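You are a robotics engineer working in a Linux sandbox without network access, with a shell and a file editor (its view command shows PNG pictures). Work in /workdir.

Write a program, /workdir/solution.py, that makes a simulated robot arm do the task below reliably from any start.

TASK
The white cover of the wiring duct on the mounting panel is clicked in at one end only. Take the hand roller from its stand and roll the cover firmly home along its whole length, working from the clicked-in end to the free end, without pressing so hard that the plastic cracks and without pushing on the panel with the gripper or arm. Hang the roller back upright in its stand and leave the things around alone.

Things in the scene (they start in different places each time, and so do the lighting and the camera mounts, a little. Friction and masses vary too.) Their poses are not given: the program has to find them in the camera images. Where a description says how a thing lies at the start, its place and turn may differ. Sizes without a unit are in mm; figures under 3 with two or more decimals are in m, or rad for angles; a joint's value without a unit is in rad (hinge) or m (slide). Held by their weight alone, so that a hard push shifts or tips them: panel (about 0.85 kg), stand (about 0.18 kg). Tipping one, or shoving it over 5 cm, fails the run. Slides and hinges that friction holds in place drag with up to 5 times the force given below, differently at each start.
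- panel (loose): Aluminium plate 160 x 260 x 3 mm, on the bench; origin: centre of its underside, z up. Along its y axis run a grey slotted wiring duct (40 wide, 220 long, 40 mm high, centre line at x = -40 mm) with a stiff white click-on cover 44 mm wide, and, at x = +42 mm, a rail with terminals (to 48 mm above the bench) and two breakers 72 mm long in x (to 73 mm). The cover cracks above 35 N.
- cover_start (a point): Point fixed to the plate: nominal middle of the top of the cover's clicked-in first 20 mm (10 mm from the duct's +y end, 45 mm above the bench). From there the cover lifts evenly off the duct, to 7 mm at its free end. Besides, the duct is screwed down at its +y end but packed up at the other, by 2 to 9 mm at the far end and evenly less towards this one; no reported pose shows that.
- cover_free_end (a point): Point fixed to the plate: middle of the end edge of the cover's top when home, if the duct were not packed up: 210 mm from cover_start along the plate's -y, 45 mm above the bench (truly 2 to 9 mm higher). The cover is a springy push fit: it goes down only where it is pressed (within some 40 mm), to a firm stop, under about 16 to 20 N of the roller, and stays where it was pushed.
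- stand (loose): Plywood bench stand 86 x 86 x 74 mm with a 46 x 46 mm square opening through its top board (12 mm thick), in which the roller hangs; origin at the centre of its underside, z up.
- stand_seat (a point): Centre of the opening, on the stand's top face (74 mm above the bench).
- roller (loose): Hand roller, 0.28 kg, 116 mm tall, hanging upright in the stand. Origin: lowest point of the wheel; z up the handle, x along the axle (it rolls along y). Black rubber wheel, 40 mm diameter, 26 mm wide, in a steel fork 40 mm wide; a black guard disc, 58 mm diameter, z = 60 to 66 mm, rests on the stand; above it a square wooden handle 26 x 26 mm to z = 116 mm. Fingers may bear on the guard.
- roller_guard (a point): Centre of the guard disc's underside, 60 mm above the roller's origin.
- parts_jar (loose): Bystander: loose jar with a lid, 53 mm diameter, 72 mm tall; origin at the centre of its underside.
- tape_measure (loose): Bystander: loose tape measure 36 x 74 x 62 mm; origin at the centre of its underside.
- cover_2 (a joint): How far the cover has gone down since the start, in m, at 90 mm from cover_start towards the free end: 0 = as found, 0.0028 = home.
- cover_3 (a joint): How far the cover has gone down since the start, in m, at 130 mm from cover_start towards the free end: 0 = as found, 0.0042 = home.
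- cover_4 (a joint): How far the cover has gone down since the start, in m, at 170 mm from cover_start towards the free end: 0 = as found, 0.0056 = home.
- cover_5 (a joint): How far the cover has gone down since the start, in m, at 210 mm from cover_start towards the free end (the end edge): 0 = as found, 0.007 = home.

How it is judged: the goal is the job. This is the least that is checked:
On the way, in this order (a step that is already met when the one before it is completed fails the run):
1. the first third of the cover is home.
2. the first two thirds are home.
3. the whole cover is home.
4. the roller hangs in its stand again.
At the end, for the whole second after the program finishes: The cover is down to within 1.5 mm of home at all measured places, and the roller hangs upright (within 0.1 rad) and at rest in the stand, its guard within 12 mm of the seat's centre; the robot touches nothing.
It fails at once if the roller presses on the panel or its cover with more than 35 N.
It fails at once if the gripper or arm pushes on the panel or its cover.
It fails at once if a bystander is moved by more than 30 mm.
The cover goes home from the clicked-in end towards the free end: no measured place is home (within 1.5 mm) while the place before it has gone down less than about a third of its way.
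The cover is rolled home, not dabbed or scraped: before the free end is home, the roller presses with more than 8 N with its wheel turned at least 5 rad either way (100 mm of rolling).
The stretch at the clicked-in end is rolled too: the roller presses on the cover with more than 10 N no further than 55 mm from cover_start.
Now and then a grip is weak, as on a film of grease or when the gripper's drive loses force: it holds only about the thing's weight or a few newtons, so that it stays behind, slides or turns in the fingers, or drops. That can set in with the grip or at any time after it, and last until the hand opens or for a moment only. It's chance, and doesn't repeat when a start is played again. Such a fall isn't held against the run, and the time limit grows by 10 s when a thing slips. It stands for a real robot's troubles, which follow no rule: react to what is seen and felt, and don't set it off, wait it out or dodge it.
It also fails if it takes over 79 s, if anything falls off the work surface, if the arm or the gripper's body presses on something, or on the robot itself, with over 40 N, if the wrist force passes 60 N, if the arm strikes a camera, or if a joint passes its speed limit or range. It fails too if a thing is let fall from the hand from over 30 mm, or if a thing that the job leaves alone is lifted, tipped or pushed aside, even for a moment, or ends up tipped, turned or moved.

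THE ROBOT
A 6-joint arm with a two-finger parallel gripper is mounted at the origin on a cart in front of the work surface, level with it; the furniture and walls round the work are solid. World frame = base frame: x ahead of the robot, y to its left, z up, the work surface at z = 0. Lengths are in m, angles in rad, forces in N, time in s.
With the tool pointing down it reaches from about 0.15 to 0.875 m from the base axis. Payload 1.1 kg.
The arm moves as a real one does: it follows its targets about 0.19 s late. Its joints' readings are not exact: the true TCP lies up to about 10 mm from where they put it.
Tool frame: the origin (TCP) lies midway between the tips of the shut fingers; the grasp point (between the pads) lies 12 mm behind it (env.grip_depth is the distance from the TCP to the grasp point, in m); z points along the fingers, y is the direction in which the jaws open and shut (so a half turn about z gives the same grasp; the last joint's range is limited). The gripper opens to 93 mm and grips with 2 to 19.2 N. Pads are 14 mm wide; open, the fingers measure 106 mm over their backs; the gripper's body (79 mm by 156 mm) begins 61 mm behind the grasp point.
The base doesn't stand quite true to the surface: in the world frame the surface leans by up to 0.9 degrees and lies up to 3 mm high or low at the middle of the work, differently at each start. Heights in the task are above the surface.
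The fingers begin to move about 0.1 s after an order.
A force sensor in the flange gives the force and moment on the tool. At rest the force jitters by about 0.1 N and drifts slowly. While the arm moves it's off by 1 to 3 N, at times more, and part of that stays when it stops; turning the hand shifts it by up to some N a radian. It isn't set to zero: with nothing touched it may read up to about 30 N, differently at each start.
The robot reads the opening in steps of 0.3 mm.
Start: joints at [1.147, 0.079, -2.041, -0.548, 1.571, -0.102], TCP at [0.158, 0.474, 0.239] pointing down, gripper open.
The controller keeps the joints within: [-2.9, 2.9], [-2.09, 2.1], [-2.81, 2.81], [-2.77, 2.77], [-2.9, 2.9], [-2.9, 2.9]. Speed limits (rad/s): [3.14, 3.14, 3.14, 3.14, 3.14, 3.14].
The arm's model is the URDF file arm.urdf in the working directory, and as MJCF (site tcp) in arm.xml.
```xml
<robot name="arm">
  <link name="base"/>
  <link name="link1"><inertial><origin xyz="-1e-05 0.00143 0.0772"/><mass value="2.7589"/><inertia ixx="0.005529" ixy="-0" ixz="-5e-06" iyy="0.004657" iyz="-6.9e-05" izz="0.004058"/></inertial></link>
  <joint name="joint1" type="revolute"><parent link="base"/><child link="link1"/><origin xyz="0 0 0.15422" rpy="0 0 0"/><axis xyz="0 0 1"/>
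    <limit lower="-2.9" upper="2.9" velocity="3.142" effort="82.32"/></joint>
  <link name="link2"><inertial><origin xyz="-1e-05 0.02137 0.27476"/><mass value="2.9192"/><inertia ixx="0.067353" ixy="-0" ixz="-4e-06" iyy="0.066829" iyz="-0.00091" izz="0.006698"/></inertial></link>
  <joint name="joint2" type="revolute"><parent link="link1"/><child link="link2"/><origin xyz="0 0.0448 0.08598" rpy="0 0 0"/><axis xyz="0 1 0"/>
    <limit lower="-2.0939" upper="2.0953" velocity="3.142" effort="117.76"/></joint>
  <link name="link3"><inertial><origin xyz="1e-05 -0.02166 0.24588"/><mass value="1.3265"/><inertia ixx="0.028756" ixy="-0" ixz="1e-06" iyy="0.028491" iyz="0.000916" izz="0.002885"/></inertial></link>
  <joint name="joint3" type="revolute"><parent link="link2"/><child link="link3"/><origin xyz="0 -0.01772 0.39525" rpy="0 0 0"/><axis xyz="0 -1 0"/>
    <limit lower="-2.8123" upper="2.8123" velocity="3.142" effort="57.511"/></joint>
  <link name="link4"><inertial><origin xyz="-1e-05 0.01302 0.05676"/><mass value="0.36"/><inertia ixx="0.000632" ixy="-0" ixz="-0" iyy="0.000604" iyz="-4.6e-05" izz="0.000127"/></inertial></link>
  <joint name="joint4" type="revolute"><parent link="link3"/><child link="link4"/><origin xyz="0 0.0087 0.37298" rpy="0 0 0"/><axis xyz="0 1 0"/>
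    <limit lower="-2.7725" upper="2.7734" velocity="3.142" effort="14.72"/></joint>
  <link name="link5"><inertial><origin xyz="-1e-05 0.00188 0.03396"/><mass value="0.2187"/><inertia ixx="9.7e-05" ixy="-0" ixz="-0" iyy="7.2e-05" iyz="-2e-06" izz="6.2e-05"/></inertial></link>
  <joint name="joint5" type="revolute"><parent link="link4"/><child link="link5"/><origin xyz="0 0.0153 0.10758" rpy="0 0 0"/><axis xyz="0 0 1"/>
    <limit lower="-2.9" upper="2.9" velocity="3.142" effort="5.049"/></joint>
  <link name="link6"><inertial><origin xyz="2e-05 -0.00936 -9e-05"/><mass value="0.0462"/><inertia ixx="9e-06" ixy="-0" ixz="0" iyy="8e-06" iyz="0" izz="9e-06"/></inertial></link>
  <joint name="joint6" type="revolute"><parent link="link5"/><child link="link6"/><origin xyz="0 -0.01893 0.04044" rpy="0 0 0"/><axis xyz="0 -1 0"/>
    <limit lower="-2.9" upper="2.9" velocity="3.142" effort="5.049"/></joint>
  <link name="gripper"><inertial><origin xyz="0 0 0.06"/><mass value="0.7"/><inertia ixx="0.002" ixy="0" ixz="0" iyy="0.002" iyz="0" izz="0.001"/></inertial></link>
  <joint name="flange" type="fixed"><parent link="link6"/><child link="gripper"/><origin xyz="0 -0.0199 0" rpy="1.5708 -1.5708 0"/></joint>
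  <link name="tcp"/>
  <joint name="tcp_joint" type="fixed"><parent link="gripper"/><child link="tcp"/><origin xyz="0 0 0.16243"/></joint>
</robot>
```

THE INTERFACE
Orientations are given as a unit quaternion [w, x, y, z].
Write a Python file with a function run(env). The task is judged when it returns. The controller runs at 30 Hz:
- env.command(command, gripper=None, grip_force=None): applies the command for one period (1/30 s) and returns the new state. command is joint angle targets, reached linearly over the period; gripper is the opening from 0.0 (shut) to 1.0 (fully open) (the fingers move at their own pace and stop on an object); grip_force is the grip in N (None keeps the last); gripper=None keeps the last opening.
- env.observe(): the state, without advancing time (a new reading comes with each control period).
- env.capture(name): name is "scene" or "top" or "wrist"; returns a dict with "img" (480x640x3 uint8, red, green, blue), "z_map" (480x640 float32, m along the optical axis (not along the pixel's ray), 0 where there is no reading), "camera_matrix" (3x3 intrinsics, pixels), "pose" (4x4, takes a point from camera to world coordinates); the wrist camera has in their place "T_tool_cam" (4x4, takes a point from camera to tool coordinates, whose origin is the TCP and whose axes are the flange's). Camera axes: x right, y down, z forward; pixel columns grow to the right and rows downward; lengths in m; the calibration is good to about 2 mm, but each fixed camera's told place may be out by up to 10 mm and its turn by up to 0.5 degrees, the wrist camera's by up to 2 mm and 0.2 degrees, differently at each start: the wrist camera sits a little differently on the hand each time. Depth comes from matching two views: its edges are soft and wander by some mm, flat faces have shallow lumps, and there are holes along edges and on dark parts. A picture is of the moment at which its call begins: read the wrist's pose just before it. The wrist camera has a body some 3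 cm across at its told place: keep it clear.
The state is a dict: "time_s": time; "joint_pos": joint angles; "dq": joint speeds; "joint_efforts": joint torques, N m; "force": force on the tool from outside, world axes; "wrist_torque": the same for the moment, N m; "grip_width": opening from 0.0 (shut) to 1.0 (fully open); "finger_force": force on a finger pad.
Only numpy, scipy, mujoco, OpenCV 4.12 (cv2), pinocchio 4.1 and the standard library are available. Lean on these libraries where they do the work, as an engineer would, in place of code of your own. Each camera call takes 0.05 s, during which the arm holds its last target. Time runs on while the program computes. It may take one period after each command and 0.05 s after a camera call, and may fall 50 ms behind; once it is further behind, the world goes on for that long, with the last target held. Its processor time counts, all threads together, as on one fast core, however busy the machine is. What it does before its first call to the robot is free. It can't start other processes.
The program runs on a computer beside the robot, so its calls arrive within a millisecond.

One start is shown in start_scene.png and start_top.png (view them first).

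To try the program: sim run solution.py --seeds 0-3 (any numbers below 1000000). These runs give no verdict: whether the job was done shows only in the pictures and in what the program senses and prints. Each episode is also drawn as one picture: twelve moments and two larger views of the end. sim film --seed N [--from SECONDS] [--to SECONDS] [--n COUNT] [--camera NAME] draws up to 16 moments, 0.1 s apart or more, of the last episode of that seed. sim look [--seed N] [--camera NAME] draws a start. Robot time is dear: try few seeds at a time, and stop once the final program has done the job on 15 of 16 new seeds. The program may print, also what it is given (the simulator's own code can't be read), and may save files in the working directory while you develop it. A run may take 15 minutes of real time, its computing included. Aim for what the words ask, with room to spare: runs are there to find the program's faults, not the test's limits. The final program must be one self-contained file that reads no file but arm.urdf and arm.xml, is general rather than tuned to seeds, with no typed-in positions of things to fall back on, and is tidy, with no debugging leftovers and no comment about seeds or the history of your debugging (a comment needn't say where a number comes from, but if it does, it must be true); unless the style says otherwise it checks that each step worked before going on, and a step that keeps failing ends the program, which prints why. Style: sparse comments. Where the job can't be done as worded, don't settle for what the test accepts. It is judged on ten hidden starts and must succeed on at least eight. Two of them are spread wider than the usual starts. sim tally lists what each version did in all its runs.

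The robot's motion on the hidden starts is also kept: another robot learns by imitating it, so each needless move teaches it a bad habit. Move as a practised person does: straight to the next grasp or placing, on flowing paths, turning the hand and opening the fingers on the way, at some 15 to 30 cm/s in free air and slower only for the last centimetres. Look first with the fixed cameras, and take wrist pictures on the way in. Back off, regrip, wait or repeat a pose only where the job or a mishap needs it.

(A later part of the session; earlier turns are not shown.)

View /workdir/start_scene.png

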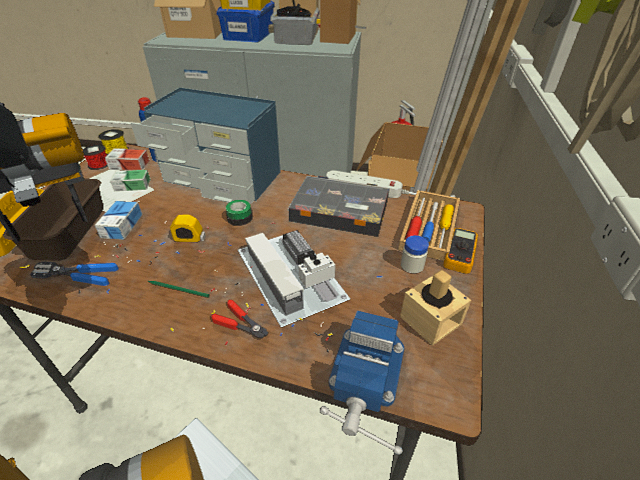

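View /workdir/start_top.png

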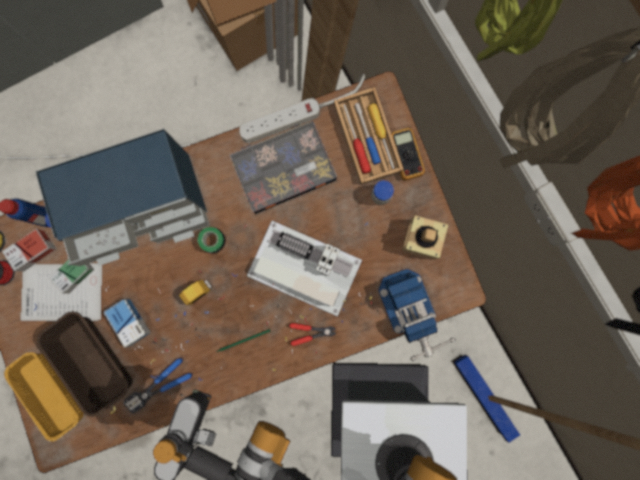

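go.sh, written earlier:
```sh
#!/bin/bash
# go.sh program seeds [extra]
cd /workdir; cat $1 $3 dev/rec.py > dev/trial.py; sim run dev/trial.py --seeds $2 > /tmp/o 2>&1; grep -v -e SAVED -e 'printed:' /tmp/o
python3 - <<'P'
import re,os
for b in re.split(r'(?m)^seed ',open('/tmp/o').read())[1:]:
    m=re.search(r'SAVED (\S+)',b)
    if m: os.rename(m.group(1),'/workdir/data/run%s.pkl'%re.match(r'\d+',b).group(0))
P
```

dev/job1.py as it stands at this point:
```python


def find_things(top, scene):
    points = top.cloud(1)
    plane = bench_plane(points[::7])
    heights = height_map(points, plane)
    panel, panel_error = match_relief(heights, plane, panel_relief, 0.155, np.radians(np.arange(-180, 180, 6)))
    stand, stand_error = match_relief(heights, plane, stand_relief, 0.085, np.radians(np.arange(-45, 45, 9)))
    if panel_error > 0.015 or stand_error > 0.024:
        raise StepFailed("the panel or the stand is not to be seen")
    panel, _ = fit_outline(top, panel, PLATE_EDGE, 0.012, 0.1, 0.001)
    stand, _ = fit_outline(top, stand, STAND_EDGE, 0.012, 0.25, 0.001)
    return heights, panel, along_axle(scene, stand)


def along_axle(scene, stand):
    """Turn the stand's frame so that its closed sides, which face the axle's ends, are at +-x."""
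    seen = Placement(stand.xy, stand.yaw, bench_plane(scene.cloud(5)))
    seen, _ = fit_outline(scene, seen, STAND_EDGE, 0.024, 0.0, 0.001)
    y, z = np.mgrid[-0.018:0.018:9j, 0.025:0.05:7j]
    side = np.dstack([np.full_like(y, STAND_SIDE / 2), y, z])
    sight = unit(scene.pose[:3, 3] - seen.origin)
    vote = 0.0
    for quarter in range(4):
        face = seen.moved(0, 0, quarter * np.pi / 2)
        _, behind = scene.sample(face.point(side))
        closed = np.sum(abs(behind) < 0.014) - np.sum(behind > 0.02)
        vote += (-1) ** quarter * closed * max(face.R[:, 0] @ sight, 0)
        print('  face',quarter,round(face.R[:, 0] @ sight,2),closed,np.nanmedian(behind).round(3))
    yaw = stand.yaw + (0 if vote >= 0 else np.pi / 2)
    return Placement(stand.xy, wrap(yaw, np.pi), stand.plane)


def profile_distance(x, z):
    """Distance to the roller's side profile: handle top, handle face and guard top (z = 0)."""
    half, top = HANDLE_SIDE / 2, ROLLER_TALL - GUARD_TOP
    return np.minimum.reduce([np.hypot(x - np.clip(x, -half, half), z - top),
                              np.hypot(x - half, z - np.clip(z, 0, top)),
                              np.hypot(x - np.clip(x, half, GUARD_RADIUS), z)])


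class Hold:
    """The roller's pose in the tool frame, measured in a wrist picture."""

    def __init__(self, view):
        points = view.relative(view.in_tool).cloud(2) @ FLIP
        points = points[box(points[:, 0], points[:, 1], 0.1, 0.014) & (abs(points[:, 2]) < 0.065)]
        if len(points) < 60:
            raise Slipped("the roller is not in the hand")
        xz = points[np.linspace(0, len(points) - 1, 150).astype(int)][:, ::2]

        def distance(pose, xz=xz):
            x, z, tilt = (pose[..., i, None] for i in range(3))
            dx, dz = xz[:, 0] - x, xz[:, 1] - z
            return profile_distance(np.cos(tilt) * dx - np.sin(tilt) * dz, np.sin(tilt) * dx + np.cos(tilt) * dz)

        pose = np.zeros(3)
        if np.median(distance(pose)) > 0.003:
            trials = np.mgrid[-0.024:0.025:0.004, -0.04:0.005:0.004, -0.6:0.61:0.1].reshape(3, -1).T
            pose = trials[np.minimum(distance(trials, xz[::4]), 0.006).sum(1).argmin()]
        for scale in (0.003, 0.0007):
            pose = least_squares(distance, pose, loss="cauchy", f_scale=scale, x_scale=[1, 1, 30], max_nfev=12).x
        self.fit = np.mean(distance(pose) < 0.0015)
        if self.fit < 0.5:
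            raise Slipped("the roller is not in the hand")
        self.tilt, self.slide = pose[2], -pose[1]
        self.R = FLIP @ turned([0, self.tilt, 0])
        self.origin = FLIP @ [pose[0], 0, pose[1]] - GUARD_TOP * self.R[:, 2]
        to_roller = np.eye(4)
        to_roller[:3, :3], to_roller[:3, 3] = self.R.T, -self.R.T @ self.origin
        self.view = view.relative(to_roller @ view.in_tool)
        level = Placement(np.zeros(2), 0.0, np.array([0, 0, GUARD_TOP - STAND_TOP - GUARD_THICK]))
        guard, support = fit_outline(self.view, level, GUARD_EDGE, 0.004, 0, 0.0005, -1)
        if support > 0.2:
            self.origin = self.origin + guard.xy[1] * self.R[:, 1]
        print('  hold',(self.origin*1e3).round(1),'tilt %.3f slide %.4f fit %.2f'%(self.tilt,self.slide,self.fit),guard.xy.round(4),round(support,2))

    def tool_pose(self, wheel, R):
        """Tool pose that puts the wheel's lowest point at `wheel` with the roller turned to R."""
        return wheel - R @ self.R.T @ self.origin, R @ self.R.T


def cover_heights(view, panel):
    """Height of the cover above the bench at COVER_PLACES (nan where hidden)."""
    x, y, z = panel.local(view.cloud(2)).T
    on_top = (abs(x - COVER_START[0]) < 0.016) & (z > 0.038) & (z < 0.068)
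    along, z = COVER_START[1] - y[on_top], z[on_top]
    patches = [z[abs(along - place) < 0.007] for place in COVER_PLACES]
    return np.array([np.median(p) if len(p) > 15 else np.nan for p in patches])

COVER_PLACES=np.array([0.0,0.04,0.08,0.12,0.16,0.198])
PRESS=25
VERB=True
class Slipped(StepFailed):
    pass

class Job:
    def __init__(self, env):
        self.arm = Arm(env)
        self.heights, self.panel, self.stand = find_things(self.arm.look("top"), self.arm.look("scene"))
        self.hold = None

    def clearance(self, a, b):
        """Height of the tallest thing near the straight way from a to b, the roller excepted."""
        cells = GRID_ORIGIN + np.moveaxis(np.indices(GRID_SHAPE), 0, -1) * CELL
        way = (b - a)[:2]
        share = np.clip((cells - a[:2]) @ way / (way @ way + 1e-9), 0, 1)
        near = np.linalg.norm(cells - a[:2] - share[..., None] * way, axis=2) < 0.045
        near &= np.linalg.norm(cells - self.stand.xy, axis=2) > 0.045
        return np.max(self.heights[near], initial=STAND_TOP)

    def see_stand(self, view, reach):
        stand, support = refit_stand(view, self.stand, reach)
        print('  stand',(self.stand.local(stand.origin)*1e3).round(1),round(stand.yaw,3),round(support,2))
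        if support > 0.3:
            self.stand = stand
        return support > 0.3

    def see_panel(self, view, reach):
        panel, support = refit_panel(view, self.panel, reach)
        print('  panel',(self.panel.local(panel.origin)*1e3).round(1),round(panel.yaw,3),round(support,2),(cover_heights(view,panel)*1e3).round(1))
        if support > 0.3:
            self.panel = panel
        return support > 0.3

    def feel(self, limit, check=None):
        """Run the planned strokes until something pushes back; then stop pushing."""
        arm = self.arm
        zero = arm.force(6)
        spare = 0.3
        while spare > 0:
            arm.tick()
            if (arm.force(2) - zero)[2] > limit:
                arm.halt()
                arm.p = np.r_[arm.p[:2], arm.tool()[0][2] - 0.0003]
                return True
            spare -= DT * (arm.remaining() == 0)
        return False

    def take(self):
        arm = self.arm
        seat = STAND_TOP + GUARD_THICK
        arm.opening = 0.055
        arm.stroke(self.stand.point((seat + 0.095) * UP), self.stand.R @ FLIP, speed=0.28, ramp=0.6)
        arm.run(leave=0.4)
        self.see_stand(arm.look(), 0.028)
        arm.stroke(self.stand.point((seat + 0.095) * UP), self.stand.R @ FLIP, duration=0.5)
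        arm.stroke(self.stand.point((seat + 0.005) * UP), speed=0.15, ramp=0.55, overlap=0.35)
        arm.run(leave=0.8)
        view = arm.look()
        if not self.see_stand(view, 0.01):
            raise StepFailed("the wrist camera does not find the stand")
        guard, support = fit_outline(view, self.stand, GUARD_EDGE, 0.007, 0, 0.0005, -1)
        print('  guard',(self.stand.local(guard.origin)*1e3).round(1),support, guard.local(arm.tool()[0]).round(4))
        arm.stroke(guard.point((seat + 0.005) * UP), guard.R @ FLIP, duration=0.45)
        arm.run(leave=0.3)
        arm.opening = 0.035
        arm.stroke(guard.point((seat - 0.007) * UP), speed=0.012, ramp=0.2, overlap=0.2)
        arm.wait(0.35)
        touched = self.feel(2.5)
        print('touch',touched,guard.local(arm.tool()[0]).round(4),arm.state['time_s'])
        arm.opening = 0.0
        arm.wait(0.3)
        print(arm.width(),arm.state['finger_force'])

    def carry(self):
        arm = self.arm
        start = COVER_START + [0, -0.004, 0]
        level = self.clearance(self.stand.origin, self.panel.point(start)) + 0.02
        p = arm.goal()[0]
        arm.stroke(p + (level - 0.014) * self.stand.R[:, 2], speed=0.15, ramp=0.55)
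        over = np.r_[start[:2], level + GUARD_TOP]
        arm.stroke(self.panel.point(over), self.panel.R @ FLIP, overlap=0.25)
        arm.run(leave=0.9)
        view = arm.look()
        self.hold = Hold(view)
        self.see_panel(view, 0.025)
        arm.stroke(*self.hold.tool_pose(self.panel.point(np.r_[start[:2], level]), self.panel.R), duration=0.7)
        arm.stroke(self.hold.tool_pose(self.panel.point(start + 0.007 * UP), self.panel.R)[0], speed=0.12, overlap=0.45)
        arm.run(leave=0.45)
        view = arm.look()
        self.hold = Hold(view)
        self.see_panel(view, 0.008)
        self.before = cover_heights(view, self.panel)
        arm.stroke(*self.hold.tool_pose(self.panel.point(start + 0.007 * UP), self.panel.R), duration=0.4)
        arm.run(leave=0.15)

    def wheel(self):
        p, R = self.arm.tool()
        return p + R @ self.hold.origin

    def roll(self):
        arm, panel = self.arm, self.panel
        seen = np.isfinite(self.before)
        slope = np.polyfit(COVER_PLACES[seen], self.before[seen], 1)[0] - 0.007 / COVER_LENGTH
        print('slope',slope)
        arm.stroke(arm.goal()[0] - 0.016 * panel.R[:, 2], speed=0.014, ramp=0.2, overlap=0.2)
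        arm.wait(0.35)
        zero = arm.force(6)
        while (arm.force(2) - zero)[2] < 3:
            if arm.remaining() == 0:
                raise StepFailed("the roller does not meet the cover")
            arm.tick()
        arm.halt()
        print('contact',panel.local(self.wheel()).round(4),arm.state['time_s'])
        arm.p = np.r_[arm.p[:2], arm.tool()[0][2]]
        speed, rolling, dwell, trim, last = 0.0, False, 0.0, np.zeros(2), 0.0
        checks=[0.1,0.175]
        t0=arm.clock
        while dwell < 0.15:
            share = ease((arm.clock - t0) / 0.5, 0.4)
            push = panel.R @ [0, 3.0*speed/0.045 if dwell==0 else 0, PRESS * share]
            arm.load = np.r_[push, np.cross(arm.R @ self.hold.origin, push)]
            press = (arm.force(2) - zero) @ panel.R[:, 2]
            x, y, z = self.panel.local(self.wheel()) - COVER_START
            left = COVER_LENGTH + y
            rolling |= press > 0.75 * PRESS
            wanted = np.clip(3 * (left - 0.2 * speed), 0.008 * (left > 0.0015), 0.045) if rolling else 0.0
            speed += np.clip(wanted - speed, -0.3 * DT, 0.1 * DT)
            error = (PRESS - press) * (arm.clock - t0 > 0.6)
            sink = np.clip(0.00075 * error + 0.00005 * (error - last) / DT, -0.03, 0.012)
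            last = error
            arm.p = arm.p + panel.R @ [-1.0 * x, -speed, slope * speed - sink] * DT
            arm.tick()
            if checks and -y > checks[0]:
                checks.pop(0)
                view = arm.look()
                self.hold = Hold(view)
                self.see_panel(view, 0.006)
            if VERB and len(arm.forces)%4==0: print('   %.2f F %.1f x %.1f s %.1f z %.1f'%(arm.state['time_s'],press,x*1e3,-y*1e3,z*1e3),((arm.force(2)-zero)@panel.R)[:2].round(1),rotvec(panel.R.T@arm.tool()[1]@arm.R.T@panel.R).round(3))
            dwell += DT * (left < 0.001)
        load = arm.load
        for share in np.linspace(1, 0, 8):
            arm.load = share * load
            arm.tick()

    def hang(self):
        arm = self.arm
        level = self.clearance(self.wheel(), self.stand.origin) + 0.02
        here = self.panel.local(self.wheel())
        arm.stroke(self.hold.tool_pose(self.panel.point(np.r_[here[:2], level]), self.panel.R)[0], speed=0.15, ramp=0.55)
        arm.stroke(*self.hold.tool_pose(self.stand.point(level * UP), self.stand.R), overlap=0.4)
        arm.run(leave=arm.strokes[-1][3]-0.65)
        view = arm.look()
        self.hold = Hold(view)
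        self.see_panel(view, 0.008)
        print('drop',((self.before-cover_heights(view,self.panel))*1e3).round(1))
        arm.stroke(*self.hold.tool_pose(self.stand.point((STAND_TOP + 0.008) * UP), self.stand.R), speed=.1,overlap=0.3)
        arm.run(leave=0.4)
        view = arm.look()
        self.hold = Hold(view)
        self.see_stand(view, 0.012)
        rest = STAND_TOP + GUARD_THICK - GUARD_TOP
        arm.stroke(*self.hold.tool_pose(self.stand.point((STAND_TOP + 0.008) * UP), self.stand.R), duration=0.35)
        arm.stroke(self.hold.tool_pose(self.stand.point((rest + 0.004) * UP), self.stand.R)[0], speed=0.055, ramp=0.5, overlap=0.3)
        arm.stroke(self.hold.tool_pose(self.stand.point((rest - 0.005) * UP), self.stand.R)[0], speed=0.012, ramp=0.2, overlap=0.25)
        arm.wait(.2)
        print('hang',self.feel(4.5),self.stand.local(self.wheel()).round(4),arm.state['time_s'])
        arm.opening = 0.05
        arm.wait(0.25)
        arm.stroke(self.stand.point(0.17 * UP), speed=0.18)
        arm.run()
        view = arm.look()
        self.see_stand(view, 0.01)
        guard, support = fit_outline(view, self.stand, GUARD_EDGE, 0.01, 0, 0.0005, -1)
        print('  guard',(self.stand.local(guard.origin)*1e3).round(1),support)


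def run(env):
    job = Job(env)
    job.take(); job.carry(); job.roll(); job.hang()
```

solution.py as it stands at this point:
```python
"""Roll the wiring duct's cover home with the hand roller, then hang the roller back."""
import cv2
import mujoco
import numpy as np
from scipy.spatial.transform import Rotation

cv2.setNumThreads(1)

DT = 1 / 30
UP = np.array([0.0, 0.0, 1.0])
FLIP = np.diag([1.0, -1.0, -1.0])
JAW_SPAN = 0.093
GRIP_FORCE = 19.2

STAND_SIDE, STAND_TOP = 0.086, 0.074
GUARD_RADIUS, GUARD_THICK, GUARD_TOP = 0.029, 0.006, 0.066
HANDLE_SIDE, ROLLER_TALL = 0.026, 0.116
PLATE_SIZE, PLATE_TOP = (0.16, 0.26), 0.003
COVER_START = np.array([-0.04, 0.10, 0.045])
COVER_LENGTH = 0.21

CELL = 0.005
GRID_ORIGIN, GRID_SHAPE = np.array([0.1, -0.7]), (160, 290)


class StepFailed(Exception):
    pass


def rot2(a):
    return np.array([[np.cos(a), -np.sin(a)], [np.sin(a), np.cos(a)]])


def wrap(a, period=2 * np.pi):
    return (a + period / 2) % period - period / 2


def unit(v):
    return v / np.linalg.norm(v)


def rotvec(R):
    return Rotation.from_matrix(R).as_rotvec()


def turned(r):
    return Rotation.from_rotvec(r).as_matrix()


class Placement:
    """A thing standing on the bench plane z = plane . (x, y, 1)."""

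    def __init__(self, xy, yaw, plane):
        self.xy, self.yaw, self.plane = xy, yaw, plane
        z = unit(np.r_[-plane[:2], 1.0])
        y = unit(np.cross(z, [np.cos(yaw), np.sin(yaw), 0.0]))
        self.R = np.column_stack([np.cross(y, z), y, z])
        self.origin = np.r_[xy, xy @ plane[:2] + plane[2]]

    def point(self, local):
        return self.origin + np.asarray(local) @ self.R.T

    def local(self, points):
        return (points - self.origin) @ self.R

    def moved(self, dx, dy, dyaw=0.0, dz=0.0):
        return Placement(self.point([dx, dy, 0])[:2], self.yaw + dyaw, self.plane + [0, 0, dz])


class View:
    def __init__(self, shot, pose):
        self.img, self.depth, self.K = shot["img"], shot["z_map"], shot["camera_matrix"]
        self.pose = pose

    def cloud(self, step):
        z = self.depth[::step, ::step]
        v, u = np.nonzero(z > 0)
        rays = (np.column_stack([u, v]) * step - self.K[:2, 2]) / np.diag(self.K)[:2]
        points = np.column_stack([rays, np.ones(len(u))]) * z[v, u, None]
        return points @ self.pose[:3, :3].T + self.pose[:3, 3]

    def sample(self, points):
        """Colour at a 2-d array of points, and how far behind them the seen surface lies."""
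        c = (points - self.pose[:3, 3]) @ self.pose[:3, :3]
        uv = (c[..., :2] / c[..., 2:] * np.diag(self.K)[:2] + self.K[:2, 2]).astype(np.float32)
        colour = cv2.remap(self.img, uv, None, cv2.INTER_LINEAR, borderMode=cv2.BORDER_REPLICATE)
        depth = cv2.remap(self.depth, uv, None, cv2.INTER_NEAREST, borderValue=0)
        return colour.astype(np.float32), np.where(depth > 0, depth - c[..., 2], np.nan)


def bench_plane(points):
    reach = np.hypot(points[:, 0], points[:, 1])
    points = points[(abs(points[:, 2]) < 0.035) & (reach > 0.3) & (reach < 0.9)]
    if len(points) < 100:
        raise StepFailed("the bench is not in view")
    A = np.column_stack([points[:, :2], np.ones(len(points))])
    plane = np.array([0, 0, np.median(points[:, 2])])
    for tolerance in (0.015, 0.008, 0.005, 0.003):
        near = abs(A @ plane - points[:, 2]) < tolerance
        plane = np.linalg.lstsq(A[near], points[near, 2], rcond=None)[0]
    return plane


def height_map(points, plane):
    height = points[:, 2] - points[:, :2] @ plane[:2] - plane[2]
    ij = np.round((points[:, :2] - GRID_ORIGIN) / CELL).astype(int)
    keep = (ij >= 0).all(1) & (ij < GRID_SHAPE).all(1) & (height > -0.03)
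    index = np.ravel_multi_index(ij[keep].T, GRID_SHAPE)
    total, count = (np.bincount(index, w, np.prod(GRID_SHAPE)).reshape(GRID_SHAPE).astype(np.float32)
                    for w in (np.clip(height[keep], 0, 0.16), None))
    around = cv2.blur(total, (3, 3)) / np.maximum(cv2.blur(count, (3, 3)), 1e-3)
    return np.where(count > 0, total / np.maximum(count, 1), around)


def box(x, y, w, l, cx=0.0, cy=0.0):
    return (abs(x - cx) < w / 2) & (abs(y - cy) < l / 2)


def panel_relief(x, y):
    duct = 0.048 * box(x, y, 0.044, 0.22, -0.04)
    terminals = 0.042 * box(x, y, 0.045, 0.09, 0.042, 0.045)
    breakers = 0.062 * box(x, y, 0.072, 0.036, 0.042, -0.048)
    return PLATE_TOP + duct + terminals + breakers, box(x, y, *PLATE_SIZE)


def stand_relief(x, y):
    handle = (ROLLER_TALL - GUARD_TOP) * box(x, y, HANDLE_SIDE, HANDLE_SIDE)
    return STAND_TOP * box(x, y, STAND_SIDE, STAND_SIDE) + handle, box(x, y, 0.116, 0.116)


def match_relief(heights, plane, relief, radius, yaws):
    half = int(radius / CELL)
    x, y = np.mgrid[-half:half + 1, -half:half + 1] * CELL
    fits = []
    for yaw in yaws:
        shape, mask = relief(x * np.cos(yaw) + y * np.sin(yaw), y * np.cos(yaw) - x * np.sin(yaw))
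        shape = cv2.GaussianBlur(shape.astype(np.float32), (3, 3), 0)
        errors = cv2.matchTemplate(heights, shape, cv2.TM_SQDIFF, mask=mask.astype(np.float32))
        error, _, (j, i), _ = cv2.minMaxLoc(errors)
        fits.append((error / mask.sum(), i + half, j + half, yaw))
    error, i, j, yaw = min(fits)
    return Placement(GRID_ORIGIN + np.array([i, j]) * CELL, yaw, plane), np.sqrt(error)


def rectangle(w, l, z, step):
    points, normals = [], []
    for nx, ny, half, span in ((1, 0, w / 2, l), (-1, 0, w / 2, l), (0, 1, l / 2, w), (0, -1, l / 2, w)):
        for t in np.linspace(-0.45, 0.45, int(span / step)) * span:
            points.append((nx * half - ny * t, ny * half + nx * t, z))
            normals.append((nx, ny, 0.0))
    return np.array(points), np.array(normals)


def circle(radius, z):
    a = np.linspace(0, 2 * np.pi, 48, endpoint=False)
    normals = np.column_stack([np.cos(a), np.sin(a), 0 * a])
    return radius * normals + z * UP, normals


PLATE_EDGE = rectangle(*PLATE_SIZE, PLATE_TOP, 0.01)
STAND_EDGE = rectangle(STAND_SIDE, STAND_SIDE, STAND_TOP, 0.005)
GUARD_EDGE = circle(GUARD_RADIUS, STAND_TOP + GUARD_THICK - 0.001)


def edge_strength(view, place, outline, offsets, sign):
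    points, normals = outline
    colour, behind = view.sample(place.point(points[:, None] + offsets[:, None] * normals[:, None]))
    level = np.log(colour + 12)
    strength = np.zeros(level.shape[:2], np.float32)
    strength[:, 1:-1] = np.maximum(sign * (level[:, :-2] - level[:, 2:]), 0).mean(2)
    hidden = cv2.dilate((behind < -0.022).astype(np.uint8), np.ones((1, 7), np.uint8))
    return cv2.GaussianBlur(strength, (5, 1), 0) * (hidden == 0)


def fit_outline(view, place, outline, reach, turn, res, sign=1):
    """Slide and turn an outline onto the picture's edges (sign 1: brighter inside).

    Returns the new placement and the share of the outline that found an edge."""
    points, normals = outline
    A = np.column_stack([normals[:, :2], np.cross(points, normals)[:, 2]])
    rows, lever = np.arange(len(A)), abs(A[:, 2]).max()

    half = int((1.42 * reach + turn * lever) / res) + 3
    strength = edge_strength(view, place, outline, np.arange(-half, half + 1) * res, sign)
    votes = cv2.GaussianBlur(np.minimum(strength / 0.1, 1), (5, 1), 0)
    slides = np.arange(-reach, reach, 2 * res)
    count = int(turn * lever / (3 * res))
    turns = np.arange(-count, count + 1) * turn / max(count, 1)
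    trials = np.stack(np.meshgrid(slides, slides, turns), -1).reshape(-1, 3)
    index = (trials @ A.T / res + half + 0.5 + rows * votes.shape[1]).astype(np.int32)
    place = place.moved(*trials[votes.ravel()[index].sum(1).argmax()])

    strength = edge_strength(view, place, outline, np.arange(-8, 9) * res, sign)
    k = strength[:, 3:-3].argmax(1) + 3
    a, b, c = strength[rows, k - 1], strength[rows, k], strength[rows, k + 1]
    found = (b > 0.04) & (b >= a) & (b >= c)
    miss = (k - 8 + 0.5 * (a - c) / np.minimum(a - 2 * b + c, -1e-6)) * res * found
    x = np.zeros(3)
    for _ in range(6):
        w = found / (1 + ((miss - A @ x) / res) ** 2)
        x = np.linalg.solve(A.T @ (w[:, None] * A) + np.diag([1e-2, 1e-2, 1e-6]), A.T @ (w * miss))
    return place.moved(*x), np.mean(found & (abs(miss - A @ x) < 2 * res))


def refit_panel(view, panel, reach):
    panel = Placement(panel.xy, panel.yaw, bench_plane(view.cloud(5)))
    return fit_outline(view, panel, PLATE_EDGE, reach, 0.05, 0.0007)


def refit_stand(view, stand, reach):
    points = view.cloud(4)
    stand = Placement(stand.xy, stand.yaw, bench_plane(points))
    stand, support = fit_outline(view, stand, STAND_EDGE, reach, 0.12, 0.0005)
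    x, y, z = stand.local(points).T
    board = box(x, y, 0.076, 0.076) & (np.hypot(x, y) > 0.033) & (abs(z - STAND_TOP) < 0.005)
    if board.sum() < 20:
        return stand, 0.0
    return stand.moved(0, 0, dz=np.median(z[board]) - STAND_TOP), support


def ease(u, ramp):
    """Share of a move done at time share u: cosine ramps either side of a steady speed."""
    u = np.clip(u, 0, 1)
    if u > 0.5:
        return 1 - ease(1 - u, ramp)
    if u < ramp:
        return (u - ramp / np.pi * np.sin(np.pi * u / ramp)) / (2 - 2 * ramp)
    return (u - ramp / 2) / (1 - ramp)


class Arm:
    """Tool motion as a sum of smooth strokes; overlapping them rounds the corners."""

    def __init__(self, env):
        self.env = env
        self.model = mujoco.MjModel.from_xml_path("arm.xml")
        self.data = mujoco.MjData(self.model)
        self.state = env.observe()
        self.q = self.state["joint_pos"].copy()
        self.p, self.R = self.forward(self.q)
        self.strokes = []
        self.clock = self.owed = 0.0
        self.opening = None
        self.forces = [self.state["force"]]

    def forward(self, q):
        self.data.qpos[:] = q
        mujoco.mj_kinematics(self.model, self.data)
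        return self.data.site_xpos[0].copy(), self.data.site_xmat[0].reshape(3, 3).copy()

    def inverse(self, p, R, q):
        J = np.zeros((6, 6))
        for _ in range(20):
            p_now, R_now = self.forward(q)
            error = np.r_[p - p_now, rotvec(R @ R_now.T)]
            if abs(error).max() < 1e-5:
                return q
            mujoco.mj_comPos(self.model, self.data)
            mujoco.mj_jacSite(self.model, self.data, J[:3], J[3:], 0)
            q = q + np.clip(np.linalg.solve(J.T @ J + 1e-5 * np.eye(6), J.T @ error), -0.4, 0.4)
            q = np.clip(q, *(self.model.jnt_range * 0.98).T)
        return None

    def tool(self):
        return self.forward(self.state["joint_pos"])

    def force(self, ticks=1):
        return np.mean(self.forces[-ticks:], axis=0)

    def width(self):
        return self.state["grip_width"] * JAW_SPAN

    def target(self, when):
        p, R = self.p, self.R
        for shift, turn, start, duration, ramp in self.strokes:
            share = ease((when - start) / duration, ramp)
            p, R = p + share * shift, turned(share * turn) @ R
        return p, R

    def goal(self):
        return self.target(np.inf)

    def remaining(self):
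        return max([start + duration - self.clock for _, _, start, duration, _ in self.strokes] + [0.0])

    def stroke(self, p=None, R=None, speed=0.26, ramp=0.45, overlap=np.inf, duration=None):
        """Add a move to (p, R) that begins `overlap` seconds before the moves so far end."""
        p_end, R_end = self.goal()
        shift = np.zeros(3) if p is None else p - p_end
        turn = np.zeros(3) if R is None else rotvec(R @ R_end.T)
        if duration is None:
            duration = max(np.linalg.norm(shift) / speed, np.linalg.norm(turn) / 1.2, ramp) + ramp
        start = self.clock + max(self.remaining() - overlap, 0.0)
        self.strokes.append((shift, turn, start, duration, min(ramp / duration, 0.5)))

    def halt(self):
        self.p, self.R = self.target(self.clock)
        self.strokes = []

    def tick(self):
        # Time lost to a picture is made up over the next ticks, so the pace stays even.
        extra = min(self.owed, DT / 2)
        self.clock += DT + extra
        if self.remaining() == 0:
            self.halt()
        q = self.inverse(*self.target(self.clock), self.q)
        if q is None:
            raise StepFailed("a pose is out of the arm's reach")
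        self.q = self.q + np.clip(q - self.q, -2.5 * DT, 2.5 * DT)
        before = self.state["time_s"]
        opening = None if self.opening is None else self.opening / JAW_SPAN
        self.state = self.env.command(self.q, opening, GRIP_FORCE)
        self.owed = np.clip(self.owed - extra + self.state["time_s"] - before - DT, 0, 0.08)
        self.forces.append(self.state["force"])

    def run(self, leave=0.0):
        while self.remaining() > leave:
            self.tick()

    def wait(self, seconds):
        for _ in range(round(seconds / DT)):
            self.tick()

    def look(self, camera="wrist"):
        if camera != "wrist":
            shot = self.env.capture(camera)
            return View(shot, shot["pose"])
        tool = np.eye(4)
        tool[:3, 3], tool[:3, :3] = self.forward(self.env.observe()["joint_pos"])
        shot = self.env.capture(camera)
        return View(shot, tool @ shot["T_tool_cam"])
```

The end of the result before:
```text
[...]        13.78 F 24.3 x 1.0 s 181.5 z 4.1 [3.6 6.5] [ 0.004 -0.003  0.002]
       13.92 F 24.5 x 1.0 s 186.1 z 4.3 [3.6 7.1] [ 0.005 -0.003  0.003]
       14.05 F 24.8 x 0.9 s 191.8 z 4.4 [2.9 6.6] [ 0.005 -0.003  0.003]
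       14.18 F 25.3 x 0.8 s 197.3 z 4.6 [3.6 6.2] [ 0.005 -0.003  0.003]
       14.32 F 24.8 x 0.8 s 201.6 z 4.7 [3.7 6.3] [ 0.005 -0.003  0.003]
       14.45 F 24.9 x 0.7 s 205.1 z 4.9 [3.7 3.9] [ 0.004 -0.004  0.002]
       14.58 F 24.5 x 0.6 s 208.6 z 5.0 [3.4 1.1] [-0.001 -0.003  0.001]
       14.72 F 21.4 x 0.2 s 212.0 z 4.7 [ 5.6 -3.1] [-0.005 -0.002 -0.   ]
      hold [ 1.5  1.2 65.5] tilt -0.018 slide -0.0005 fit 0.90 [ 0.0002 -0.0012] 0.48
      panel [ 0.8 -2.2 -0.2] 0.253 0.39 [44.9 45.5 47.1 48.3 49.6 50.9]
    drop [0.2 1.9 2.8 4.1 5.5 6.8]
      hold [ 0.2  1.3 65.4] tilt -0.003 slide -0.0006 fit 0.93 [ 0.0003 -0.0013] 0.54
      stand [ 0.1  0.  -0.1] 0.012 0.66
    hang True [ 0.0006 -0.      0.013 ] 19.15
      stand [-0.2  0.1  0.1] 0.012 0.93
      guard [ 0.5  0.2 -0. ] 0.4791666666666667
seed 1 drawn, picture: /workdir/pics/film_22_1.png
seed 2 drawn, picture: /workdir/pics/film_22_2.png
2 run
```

```bash
cd /workdir; python3 - <<'E'
s=open('dev/base.py').read()
s=s.replace('''STAND_EDGE =''','''PLATE_EDGE_CLEAR_OF_DUCT = tuple(a[PLATE_EDGE[0][:, 0] > -0.015] for a in PLATE_EDGE)
STAND_EDGE =''')
s=s.replace("panel, PLATE_EDGE, reach","panel, PLATE_EDGE_CLEAR_OF_DUCT, reach")
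open('dev/base.py','w').write(s)
s=open('dev/job1.py').read()
a=s.index("        speed, rolling, dwell");b=s.index("        load = arm.load")
s=s[:a]+'''        push = PRESS * panel.R[:, 2]
        load = np.r_[push, np.cross(arm.R @ self.hold.origin, push)]
        for u in np.linspace(0, 1, 13):
            arm.load = (0.2 + 0.8 * ease(u, 0.4)) * load
            arm.tick()
        along = panel.R @ [0, -1, slope]
        end = COVER_LENGTH - 0.0008
        left = end + (panel.local(arm.p + arm.R @ self.hold.origin) - COVER_START)[1]
        arm.stroke(arm.p + left * along, speed=0.05, ramp=0.6)
        checks=[0.09,0.17]
        dwell, last, t0 = 0.0, 0.0, arm.clock
        Fs=[]
        while dwell < 0.35:
            press = (arm.force(2) - zero) @ panel.R[:, 2]
            x, y, z = self.panel.local(self.wheel()) - COVER_START
            error = (PRESS - press) * min((arm.clock - t0) / 0.4, 1)
            sink = np.clip(0.00075 * error + 0.00005 * (error - last) / DT, -0.03, 0.012)
            last = error
            arm.p = arm.p - sink * DT * panel.R[:, 2]
            arm.tick()
            if checks and -y > checks[0]:
                checks.pop(0)
                view = arm.look()
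                self.hold = Hold(view)
                self.see_panel(view, 0.006)
                p,R=arm.goal()
                left = end + (self.panel.local(p + R @ self.hold.origin) - COVER_START)[1]
                arm.stroke(p + left * along, duration=0.6)
            if -y>.01:Fs.append((arm.force(2)-zero)@panel.R)
            if VERB and len(arm.forces)%4==0: print('   %.2f F %.1f x %.1f s %.1f z %.1f'%(arm.state['time_s'],press,x*1e3,-y*1e3,z*1e3),((arm.force(2)-zero)@panel.R)[:2].round(1),rotvec(panel.R.T@arm.tool()[1]@arm.R.T@panel.R).round(3))
            dwell += DT * (arm.remaining() == 0)
        print('rolled x %.1f s %.1f'%(x*1e3,-y*1e3),'min',np.min(Fs,0).round(1),'max',np.max(Fs,0).round(1),'end',Fs[-1].round(1))
'''+s[b:]
s=s.replace("VERB=True","VERB=False")
open('dev/job1.py','w').write(s)
E
cat dev/base.py dev/job1.py > dev/v1sol.py; dev/go.sh dev/v1sol.py 3-10 | grep -v face
```

```text
seed 3: ran (21.93 s, 0.22 s of it while the program computed)
  peaks (forces smoothed over 0.04 s; joint_speed as a share of its limit): {'wrist_N': 26.81, 'joint_speed': 0.23}
      stand [8.3 5.8 5.1] 0.206 0.81
      stand [-0.8 -0.7 -0.2] 0.208 0.78
      guard [-1.7 -0.  -0. ] 0.5625 [-0.0005  0.0009  0.1708]
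    touch True [ 0.0004 -0.0001  0.0786] 4.7833
    0.02576875 21.615732586942613
      hold [-1.7  1.1 64.7] tilt 0.015 slide -0.0013 fit 0.92 [ 0.0006 -0.0011] 0.52
      panel [7.5 9.1 4.6] -0.052 0.89 [44.8 47.  48.7  nan  nan  nan]
      hold [-1.2  1.1 64.8] tilt 0.011 slide -0.0012 fit 0.91 [ 0.0004 -0.0011] 0.56
      panel [-1.1  2.4 -0.5] -0.055 0.85 [45.4 47.  48.7 50.6 52.7 54.5]
    slope 0.013209081044090125
    contact [-0.0397  0.0966  0.0449] 9.05
      hold [-2.1  1.  64.6] tilt 0.020 slide -0.0014 fit 0.89 [ 0.0008 -0.001 ] 0.54
      panel [ 0.2 -0.7  0.6] -0.055 0.87 [44.9 45.2 50.1 49.7 52.6 54.3]
      hold [-0.6  1.  64.8] tilt 0.005 slide -0.0012 fit 0.88 [ 0.0003 -0.001 ] 0.52
      panel [ 0.4 -1.   0.7] -0.055 0.89 [44.6 45.1 45.5 46.1 49.  52.7]
    rolled x -0.5 s 206.6 min [-2.1  0.4 22. ] max [ 2.6  7.2 30.5] end [-0.9  3.3 25.4]
      hold [-1.3  1.2 64.7] tilt 0.013 slide -0.0013 fit 0.90 [ 0.0006 -0.0012] 0.56
      panel [ 0.4 -0.9 -0.1] -0.055 0.89 [45.  45.4 45.8 46.2 46.8  nan]
    drop [0.4 1.6 2.9 4.4 5.9 nan]
      hold [-1.9  1.  64.7] tilt 0.018 slide -0.0013 fit 0.89 [ 0.0007 -0.001 ] 0.58
      stand [ 0.2 -0.2  0.1] 0.209 0.5
    hang True [ 0.0006 -0.0002  0.0141] 19.35
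      stand [-0.3  0.1  0.1] 0.211 0.78
      guard [ 1.4 -0.4  0. ] 0.5833333333333334
seed 4: ran (21.76 s, 0.24 s of it while the program computed)
  peaks (forces smoothed over 0.04 s; joint_speed as a share of its limit): {'wrist_N': 26.24, 'joint_speed': 0.52}
      stand [ 11.4 -12.9  16.2] 0.591 1.0
      stand [-1.  -0.6 -0.2] 0.593 0.94
      guard [-0.2  1.1 -0. ] 0.5416666666666666 [-0.0022  0.0043  0.1689]
    touch True [ 0.0003 -0.0003  0.0799] 4.675
    0.02576875 22.464660260448
      hold [-0.3  0.8 66.8] tilt 0.003 slide 0.0008 fit 0.92 [ 0.0004 -0.0008] 0.5
      panel [16.   0.5 15.5] -0.374 0.85 [44.9 47.3 50.1 53.  55.3  nan]
      hold [ 0.2  1.  66.9] tilt -0.002 slide 0.0009 fit 0.91 [ 0.    -0.001] 0.56
      panel [-1.8  2.7 -0.6] -0.375 0.87 [45.2 47.5 50.3 52.7 55.1 57.6]
    slope 0.029232544564125114
    contact [-0.0398  0.0969  0.0444] 8.9083
      hold [-0.6  0.8 66.6] tilt 0.004 slide 0.0006 fit 0.91 [ 0.0008 -0.0008] 0.52
      panel [ 0.1 -0.6  0.5] -0.376 0.89 [44.8 45.8 48.7 51.7 55.1 57.6]
      hold [-0.5  1.1 66.8] tilt 0.005 slide 0.0008 fit 0.91 [ 0.0004 -0.0011] 0.56
      panel [ 0.3 -0.8  0.7] -0.376 0.89 [44.7 45.9 47.  48.3 50.3 56.2]
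    rolled x -1.1 s 207.4 min [-1.3 -0.2 22.3] max [ 2.2  7.3 29.6] end [-0.4  1.4 27.3]
      hold [-0.3  1.  66.7] tilt 0.003 slide 0.0007 fit 0.93 [ 0.0006 -0.001 ] 0.46
      panel [ 1.  -1.4  0.3] -0.375 0.93 [45.1 45.8 47.2 48.4 49.7  nan]
    drop [0.2 1.7 3.1 4.2 5.4 nan]
      hold [-0.6  1.  66.7] tilt 0.005 slide 0.0007 fit 0.89 [ 0.0007 -0.001 ] 0.6
      stand [ 0.1 -0.  -0.1] 0.591 0.66
    hang True [ 0.0007 -0.0007  0.0133] 19.175
      stand [-0.2 -0.1 -0. ] 0.593 0.88
      guard [ 0.7 -1.  -0. ] 0.625
seed 5: ran (22.83 s, 0.25 s of it while the program computed)
  peaks (forces smoothed over 0.04 s; joint_speed as a share of its limit): {'wrist_N': 25.29, 'joint_speed': 0.21}
      stand [10.5  2.2 10.6] -0.481 0.97
      stand [ 0.4 -1.4 -0.4] -0.48 0.99
      guard [1.5 1.  0. ] 0.5625 [-0.0061  0.0003  0.17  ]
    touch True [0.0004 0.0001 0.0787] 4.8833
    0.02576875 21.662931464379653
      hold [ 0.4  1.2 65.9] tilt -0.005 slide -0.0001 fit 0.92 [ 0.0002 -0.0012] 0.42
      panel [ 8.2 -3.3 10.4] 0.29 0.89 [44.6 46.3 48.4 49.8  nan  nan]
      hold [ 0.4  1.8 65.8] tilt -0.005 slide -0.0002 fit 0.91 [ 0.0002 -0.0018] 0.5
      panel [-0.2  3.9 -0.6] 0.29 0.87 [44.8 46.4 48.4 50.3 52.  53.8]
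    slope 0.012610302751436597
    contact [-0.0397  0.0963  0.0438] 9.65
      hold [ 0.4  1.8 65.8] tilt -0.004 slide -0.0002 fit 0.89 [ 0.0001 -0.0018] 0.48
      panel [ 0.2 -0.8  0. ] 0.289 0.87 [44.5 45.  46.5 49.2 52.1 53.8]
      hold [ 0.1  2.  65.9] tilt 0.000 slide -0.0001 fit 0.89 [ 0.0002 -0.002 ] 0.46
      panel [ 0.1 -1.5  0.4] 0.29 0.67 [44.4 44.5 45.3 45.8 47.1 52.1]
    rolled x -0.5 s 205.8 min [-0.4 -0.4 22.8] max [ 2.8  6.5 28.5] end [ 0.4  3.8 25.1]
      hold [-0.4  2.  65.7] tilt 0.004 slide -0.0003 fit 0.89 [ 0.0004 -0.002 ] 0.48
      panel [ 0.2 -1.9  0.3] 0.289 0.59 [44.3 44.8 45.3 45.8 46.1 47. ]
    drop [0.5 1.6 3.  4.6 5.9 6.8]
      hold [ 0.3  1.6 66. ] tilt -0.002 slide -0.0000 fit 0.91 [ 0.0001 -0.0016] 0.5
      stand [ 0.2 -0.  -0.2] -0.481 0.69
    hang True [0.0008 0.0003 0.0129] 20.25
      stand [-0.1 -0.   0.1] -0.48 0.93
      guard [ 0.1 -1.8 -0. ] 0.5
seed 6: ran (22.18 s, 0.27 s of it while the program computed)
  peaks (forces smoothed over 0.04 s; joint_speed as a share of its limit): {'wrist_N': 27.63, 'joint_speed': 0.21}
      stand [ 6.3 -3.3 -3.4] 0.331 0.96
      stand [-0.8 -0.2 -0.1] 0.333 0.97
      guard [-1.6 -1.8 -0. ] 0.6041666666666666 [-0.      0.0049  0.1727]
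    touch True [ 0.0004 -0.0003  0.0779] 5.0
    0.02630006443298969 20.859434136073105
      hold [ 0.5  1.8 64.2] tilt -0.003 slide -0.0018 fit 0.92 [ 0.     -0.0018] 0.54
      panel [ 8.9  0.2 -1.5] 0.37 0.78 [44.9 48.1 51.5 54.4 57.6 60.7]
      hold [ 0.1  1.9 64.3] tilt -0.002 slide -0.0017 fit 0.91 [ 0.0004 -0.0019] 0.54
      panel [ 0.6  2.7 -0.8] 0.371 0.87 [45.4 48.4 51.4 54.5 57.7 60.7]
    slope 0.04382237274167968
    contact [-0.0395  0.0963  0.0453] 9.4
      hold [-1.1  1.9 64. ] tilt 0.015 slide -0.0019 fit 0.85 [ 0.0002 -0.0019] 0.58
      panel [ 1.6 -3.3  0.3] 0.382 0.91 [45.4 46.9 48.8 53.7 57.7 60.5]
      hold [-1.2  1.8 64. ] tilt 0.014 slide -0.0020 fit 0.85 [ 0.0002 -0.0018] 0.54
      panel [ 1.7 -5.   0.4] 0.415 0.89 [45.1 46.7 48.5 50.  51.3 58.7]
    rolled x -12.1 s 204.5 min [-6.4  2.  20.4] max [ 0.1  8.6 28.2] end [-3.5  4.9 25.2]
      hold [-0.   1.8 64.2] tilt -0.000 slide -0.0018 fit 0.91 [ 0.0004 -0.0018] 0.56
      panel [-0.1 -2.5 -0. ] 0.429 0.59 [ nan 46.5 48.5 50.3 52.  53.9]
    drop [nan 1.9 2.9 4.2 5.7 6.8]
      hold [-0.9  1.7 64.2] tilt 0.008 slide -0.0018 fit 0.91 [ 0.0005 -0.0017] 0.52
      stand [ 0.3 -0.4 -0.1] 0.335 0.63
    hang True [ 0.0005 -0.0006  0.0139] 19.6
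      stand [-0.2  0.  -0. ] 0.336 0.88
      guard [ 0.3 -0.9  0. ] 0.5833333333333334
seed 7: ran (21.97 s, 0.19 s of it while the program computed)
  peaks (forces smoothed over 0.04 s; joint_speed as a share of its limit): {'wrist_N': 26.12, 'joint_speed': 0.22}
      stand [ 2.7 -2.1 13.2] 0.556 0.97
      stand [-0.7 -0.4 -0.3] 0.562 0.85
      guard [-0.4 -1.   0. ] 0.5833333333333334 [-1.000e-04  3.700e-03  1.692e-01]
    touch True [ 0.0004 -0.0003  0.0783] 4.6583
    0.026034407216494845 21.511958946939558
      hold [-0.   0.9 64.9] tilt -0.002 slide -0.0011 fit 0.88 [ 0.0004 -0.0009] 0.46
      panel [ 4.2 -1.1 14. ] 0.397 0.8 [44.7 46.8 49.  51.3 53.7 55.8]
      hold [-0.5  1.1 64.9] tilt 0.003 slide -0.0011 fit 0.91 [ 0.0006 -0.0011] 0.44
      panel [ 0.5  3.1 -0.6] 0.397 0.87 [44.9 47.3 49.4 51.6 53.7 55.9]
    slope 0.021256202141550155
    contact [-0.0394  0.0965  0.0446] 9.125
      hold [-0.9  0.1 64.8] tilt 0.010 slide -0.0012 fit 0.86 [ 0.0003 -0.0001] 0.44
      panel [-0.1 -1.2  0.2] 0.398 0.89 [45.  45.5 46.6 50.5 53.6 55.8]
      hold [-1.2  0.8 65. ] tilt 0.014 slide -0.0010 fit 0.89 [ 0.0002 -0.0008] 0.46
      panel [-0.2 -1.4  0.4] 0.398 0.89 [44.6 45.2 46.2 47.1 48.1 54.3]
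    rolled x -3.9 s 206.0 min [-7.6  0.6 24.5] max [ 0.2  7.4 27.4] end [-5.9  2.6 24.8]
      hold [-1.   0.9 64.9] tilt 0.011 slide -0.0011 fit 0.90 [ 0.0004 -0.0009] 0.46
      panel [-0.5 -1.2 -0.1] 0.399 0.63 [ nan 45.4 46.1 47.2 47.8 48.7]
    drop [nan 1.9 3.3 4.4 5.9 7.1]
      hold [-0.3  0.5 65. ] tilt 0.002 slide -0.0010 fit 0.91 [ 0.0004 -0.0005] 0.58
      stand [ 0.2 -0.1 -0.1] 0.562 0.62
    hang True [ 0.0008 -0.0005  0.0135] 19.3917
      stand [-0.3  0.1  0.1] 0.563 0.88
      guard [0.5 4.8 0. ] 0.5625
seed 8: ran (21.57 s, 0.23 s of it while the program computed)
  peaks (forces smoothed over 0.04 s; joint_speed as a share of its limit): {'wrist_N': 26.89, 'joint_speed': 0.21}
      stand [6.9 5.5 8. ] -0.232 0.84
      stand [-1.  -0.3 -0.4] -0.232 0.87
      guard [-0.4 -1.1  0. ] 0.5416666666666666 [-0.0022  0.0013  0.1703]
    touch True [0.0004 0.     0.0781] 4.7583
    0.026034407216494845 20.779691386269405
      hold [ 0.7  0.3 65.1] tilt -0.007 slide -0.0009 fit 0.92 [-0.0002 -0.0003] 0.54
      panel [6.5 6.4 7.6] -0.218 0.89 [45.  47.9 50.8 53.8  nan  nan]
      hold [ 0.6  0.3 65. ] tilt -0.007 slide -0.0010 fit 0.87 [-0.     -0.0003] 0.54
      panel [-1.4  2.1 -0.2] -0.219 0.87 [45.2 48.2 50.8 53.6 56.6 59.6]
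    slope 0.038518237973401946
    contact [-0.0396  0.0968  0.0447] 8.8583
      hold [ 0.1  0.2 64.8] tilt 0.000 slide -0.0012 fit 0.85 [ 0.     -0.0002] 0.48
      panel [ 0.5 -1.2  0.3] -0.219 0.89 [45.2 46.4 48.4 52.7 56.6 59.5]
      hold [ 0.   0.1 64.9] tilt 0.001 slide -0.0011 fit 0.85 [-0.0001 -0.0001] 0.46
      panel [ 0.5 -1.1  0.4] -0.218 0.89 [44.8 46.2 48.1 49.5 51.6 58. ]
    rolled x -4.1 s 210.2 min [-5.5 -2.7 23.3] max [ 0.9  8.2 29.7] end [-3.4 -2.7 26.1]
      hold [-0.2  0.2 64.8] tilt 0.003 slide -0.0012 fit 0.89 [ 0.0004 -0.0002] 0.42
      panel [ 1.6 -1.6 -0.2] -0.219 0.85 [44.9 46.6 48.  49.7 51.   nan]
    drop [0.3 1.5 2.8 3.9 5.6 nan]
      hold [-0.5  0.9 64.9] tilt 0.006 slide -0.0011 fit 0.91 [ 0.0002 -0.0009] 0.46
      stand [ 0.  -0.1  0.1] -0.23 0.62
    hang True [0.0011 0.0001 0.0131] 18.9917
      stand [-0.3  0.1 -0. ] -0.23 0.85
      guard [0.5 0.  0. ] 0.5625
seed 9: ran (21.46 s, 0.21 s of it while the program computed)
  peaks (forces smoothed over 0.04 s; joint_speed as a share of its limit): {'wrist_N': 26.17, 'joint_speed': 0.2}
      stand [ 0.9 -8.   5.5] -0.259 1.0
      stand [-1.  -0.4 -0.3] -0.26 0.94
      guard [-0.3  0.2 -0. ] 0.625 [-0.0003  0.003   0.1711]
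    touch True [0.0002 0.     0.0783] 4.7083
    0.02630006443298969 18.72407096932875
      hold [-0.9  1.9 64.9] tilt 0.002 slide -0.0011 fit 0.93 [ 0.0004 -0.0019] 0.56
      panel [-4.4 -3.8  5.2] 0.272 0.89 [45.  47.8 50.5 53.2  nan  nan]
      hold [-0.9  1.9 65. ] tilt 0.003 slide -0.0010 fit 0.91 [ 0.0005 -0.0019] 0.56
      panel [ 1.   2.1 -0.1] 0.271 0.87 [45.2 47.8 50.4 53.  56.  58.6]
    slope 0.034379835330246016
    contact [-0.0393  0.0965  0.0447] 8.875
      hold [-2.2  1.9 64.9] tilt 0.020 slide -0.0011 fit 0.87 [ 0.0001 -0.0019] 0.54
      panel [-0.2 -1.8  0.2] 0.27 0.91 [45.  46.3 47.9 52.3 55.9 58.6]
      hold [-3.9  1.9 64.6] tilt 0.042 slide -0.0014 fit 0.87 [ 0.0001 -0.0019] 0.52
      panel [-0.1 -1.4  0.3] 0.27 0.89 [44.9 46.1 47.6 48.7 50.3 56.9]
    rolled x -6.5 s 206.9 min [-7.2  0.1 23.8] max [ 0.4  8.3 28.4] end [-4.4  1.  23.8]
      hold [-2.8  1.9 64.9] tilt 0.027 slide -0.0011 fit 0.91 [ 0.0006 -0.0019] 0.54
      panel [ 0.7 -2.2 -0.2] 0.265 0.63 [44.8 46.2 47.6 48.9 50.4 51.7]
    drop [0.4 1.7 2.8 4.1 5.6 6.9]
      hold [-2.6  1.9 64.9] tilt 0.023 slide -0.0011 fit 0.92 [ 0.0006 -0.0019] 0.56
      stand [-0.1 -0.  -0.1] -0.259 0.68
    hang True [0.001  0.0002 0.0134] 18.875
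      stand [-0.1  0.1  0.1] -0.26 0.91
      guard [ 1.  -0.9  0. ] 0.6875
seed 10: stopped at 9.70 s: the program stopped with an error, or used up its computing time (9.7 s, 0.23 s of it while the program computed)
  peaks (forces smoothed over 0.04 s; joint_speed as a share of its limit): {'wrist_N': 6.99, 'joint_speed': 0.21}
    Traceback (most recent call last):
      File "/workdir/dev/trial.py", line 635, in run
        try: _run(r)
             ~~~~^^^
      File "/workdir/dev/trial.py", line 622, in run
        job.take(); job.carry(); job.roll(); job.hang()
                                 ~~~~~~~~^^
      File "/workdir/dev/trial.py", line 546, in roll
        raise StepFailed("the roller does not meet the cover")
    program.StepFailed: the roller does not meet the cover
      stand [ 7.1 -6.9  3.9] 0.013 0.87
      stand [-0.8 -0.3 -0.3] 0.017 0.93
      guard [ 1.8  1.8 -0. ] 0.5833333333333334 [-0.0042  0.0016  0.1713]
    touch True [ 0.0005 -0.0001  0.0804] 4.7667
    0.02576875 17.009550416842103
      hold [-17.9   0.   51.9] tilt 0.127 slide -0.0135 fit 0.61 [ 0.0042 -0.001 ] 0.19
      panel [ 6.6 -3.7  1.3] 0.035 1.0 [45.1 47.5 50.  52.7 55.   nan]
      hold [-18.3   0.   52.6] tilt 0.135 slide -0.0128 fit 0.55 [-0.0007 -0.0045] 0.19
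      panel [-0.5  2.3 -1. ] 0.035 0.87 [45.2 47.7 50.2 52.5 55.1 57.3]
    slope 0.027693115128306196
seed 3 drawn, picture: /workdir/pics/film_30_3.png
seed 4 drawn, picture: /workdir/pics/film_30_4.png
seed 5 drawn, picture: /workdir/pics/film_30_5.png
seed 6 drawn, picture: /workdir/pics/film_30_6.png
seed 7 drawn, picture: /workdir/pics/film_30_7.png
seed 8 drawn, picture: /workdir/pics/film_30_8.png
seed 9 drawn, picture: /workdir/pics/film_30_9.png
seed 10 drawn, picture: /workdir/pics/film_30_10.png
8 run
```

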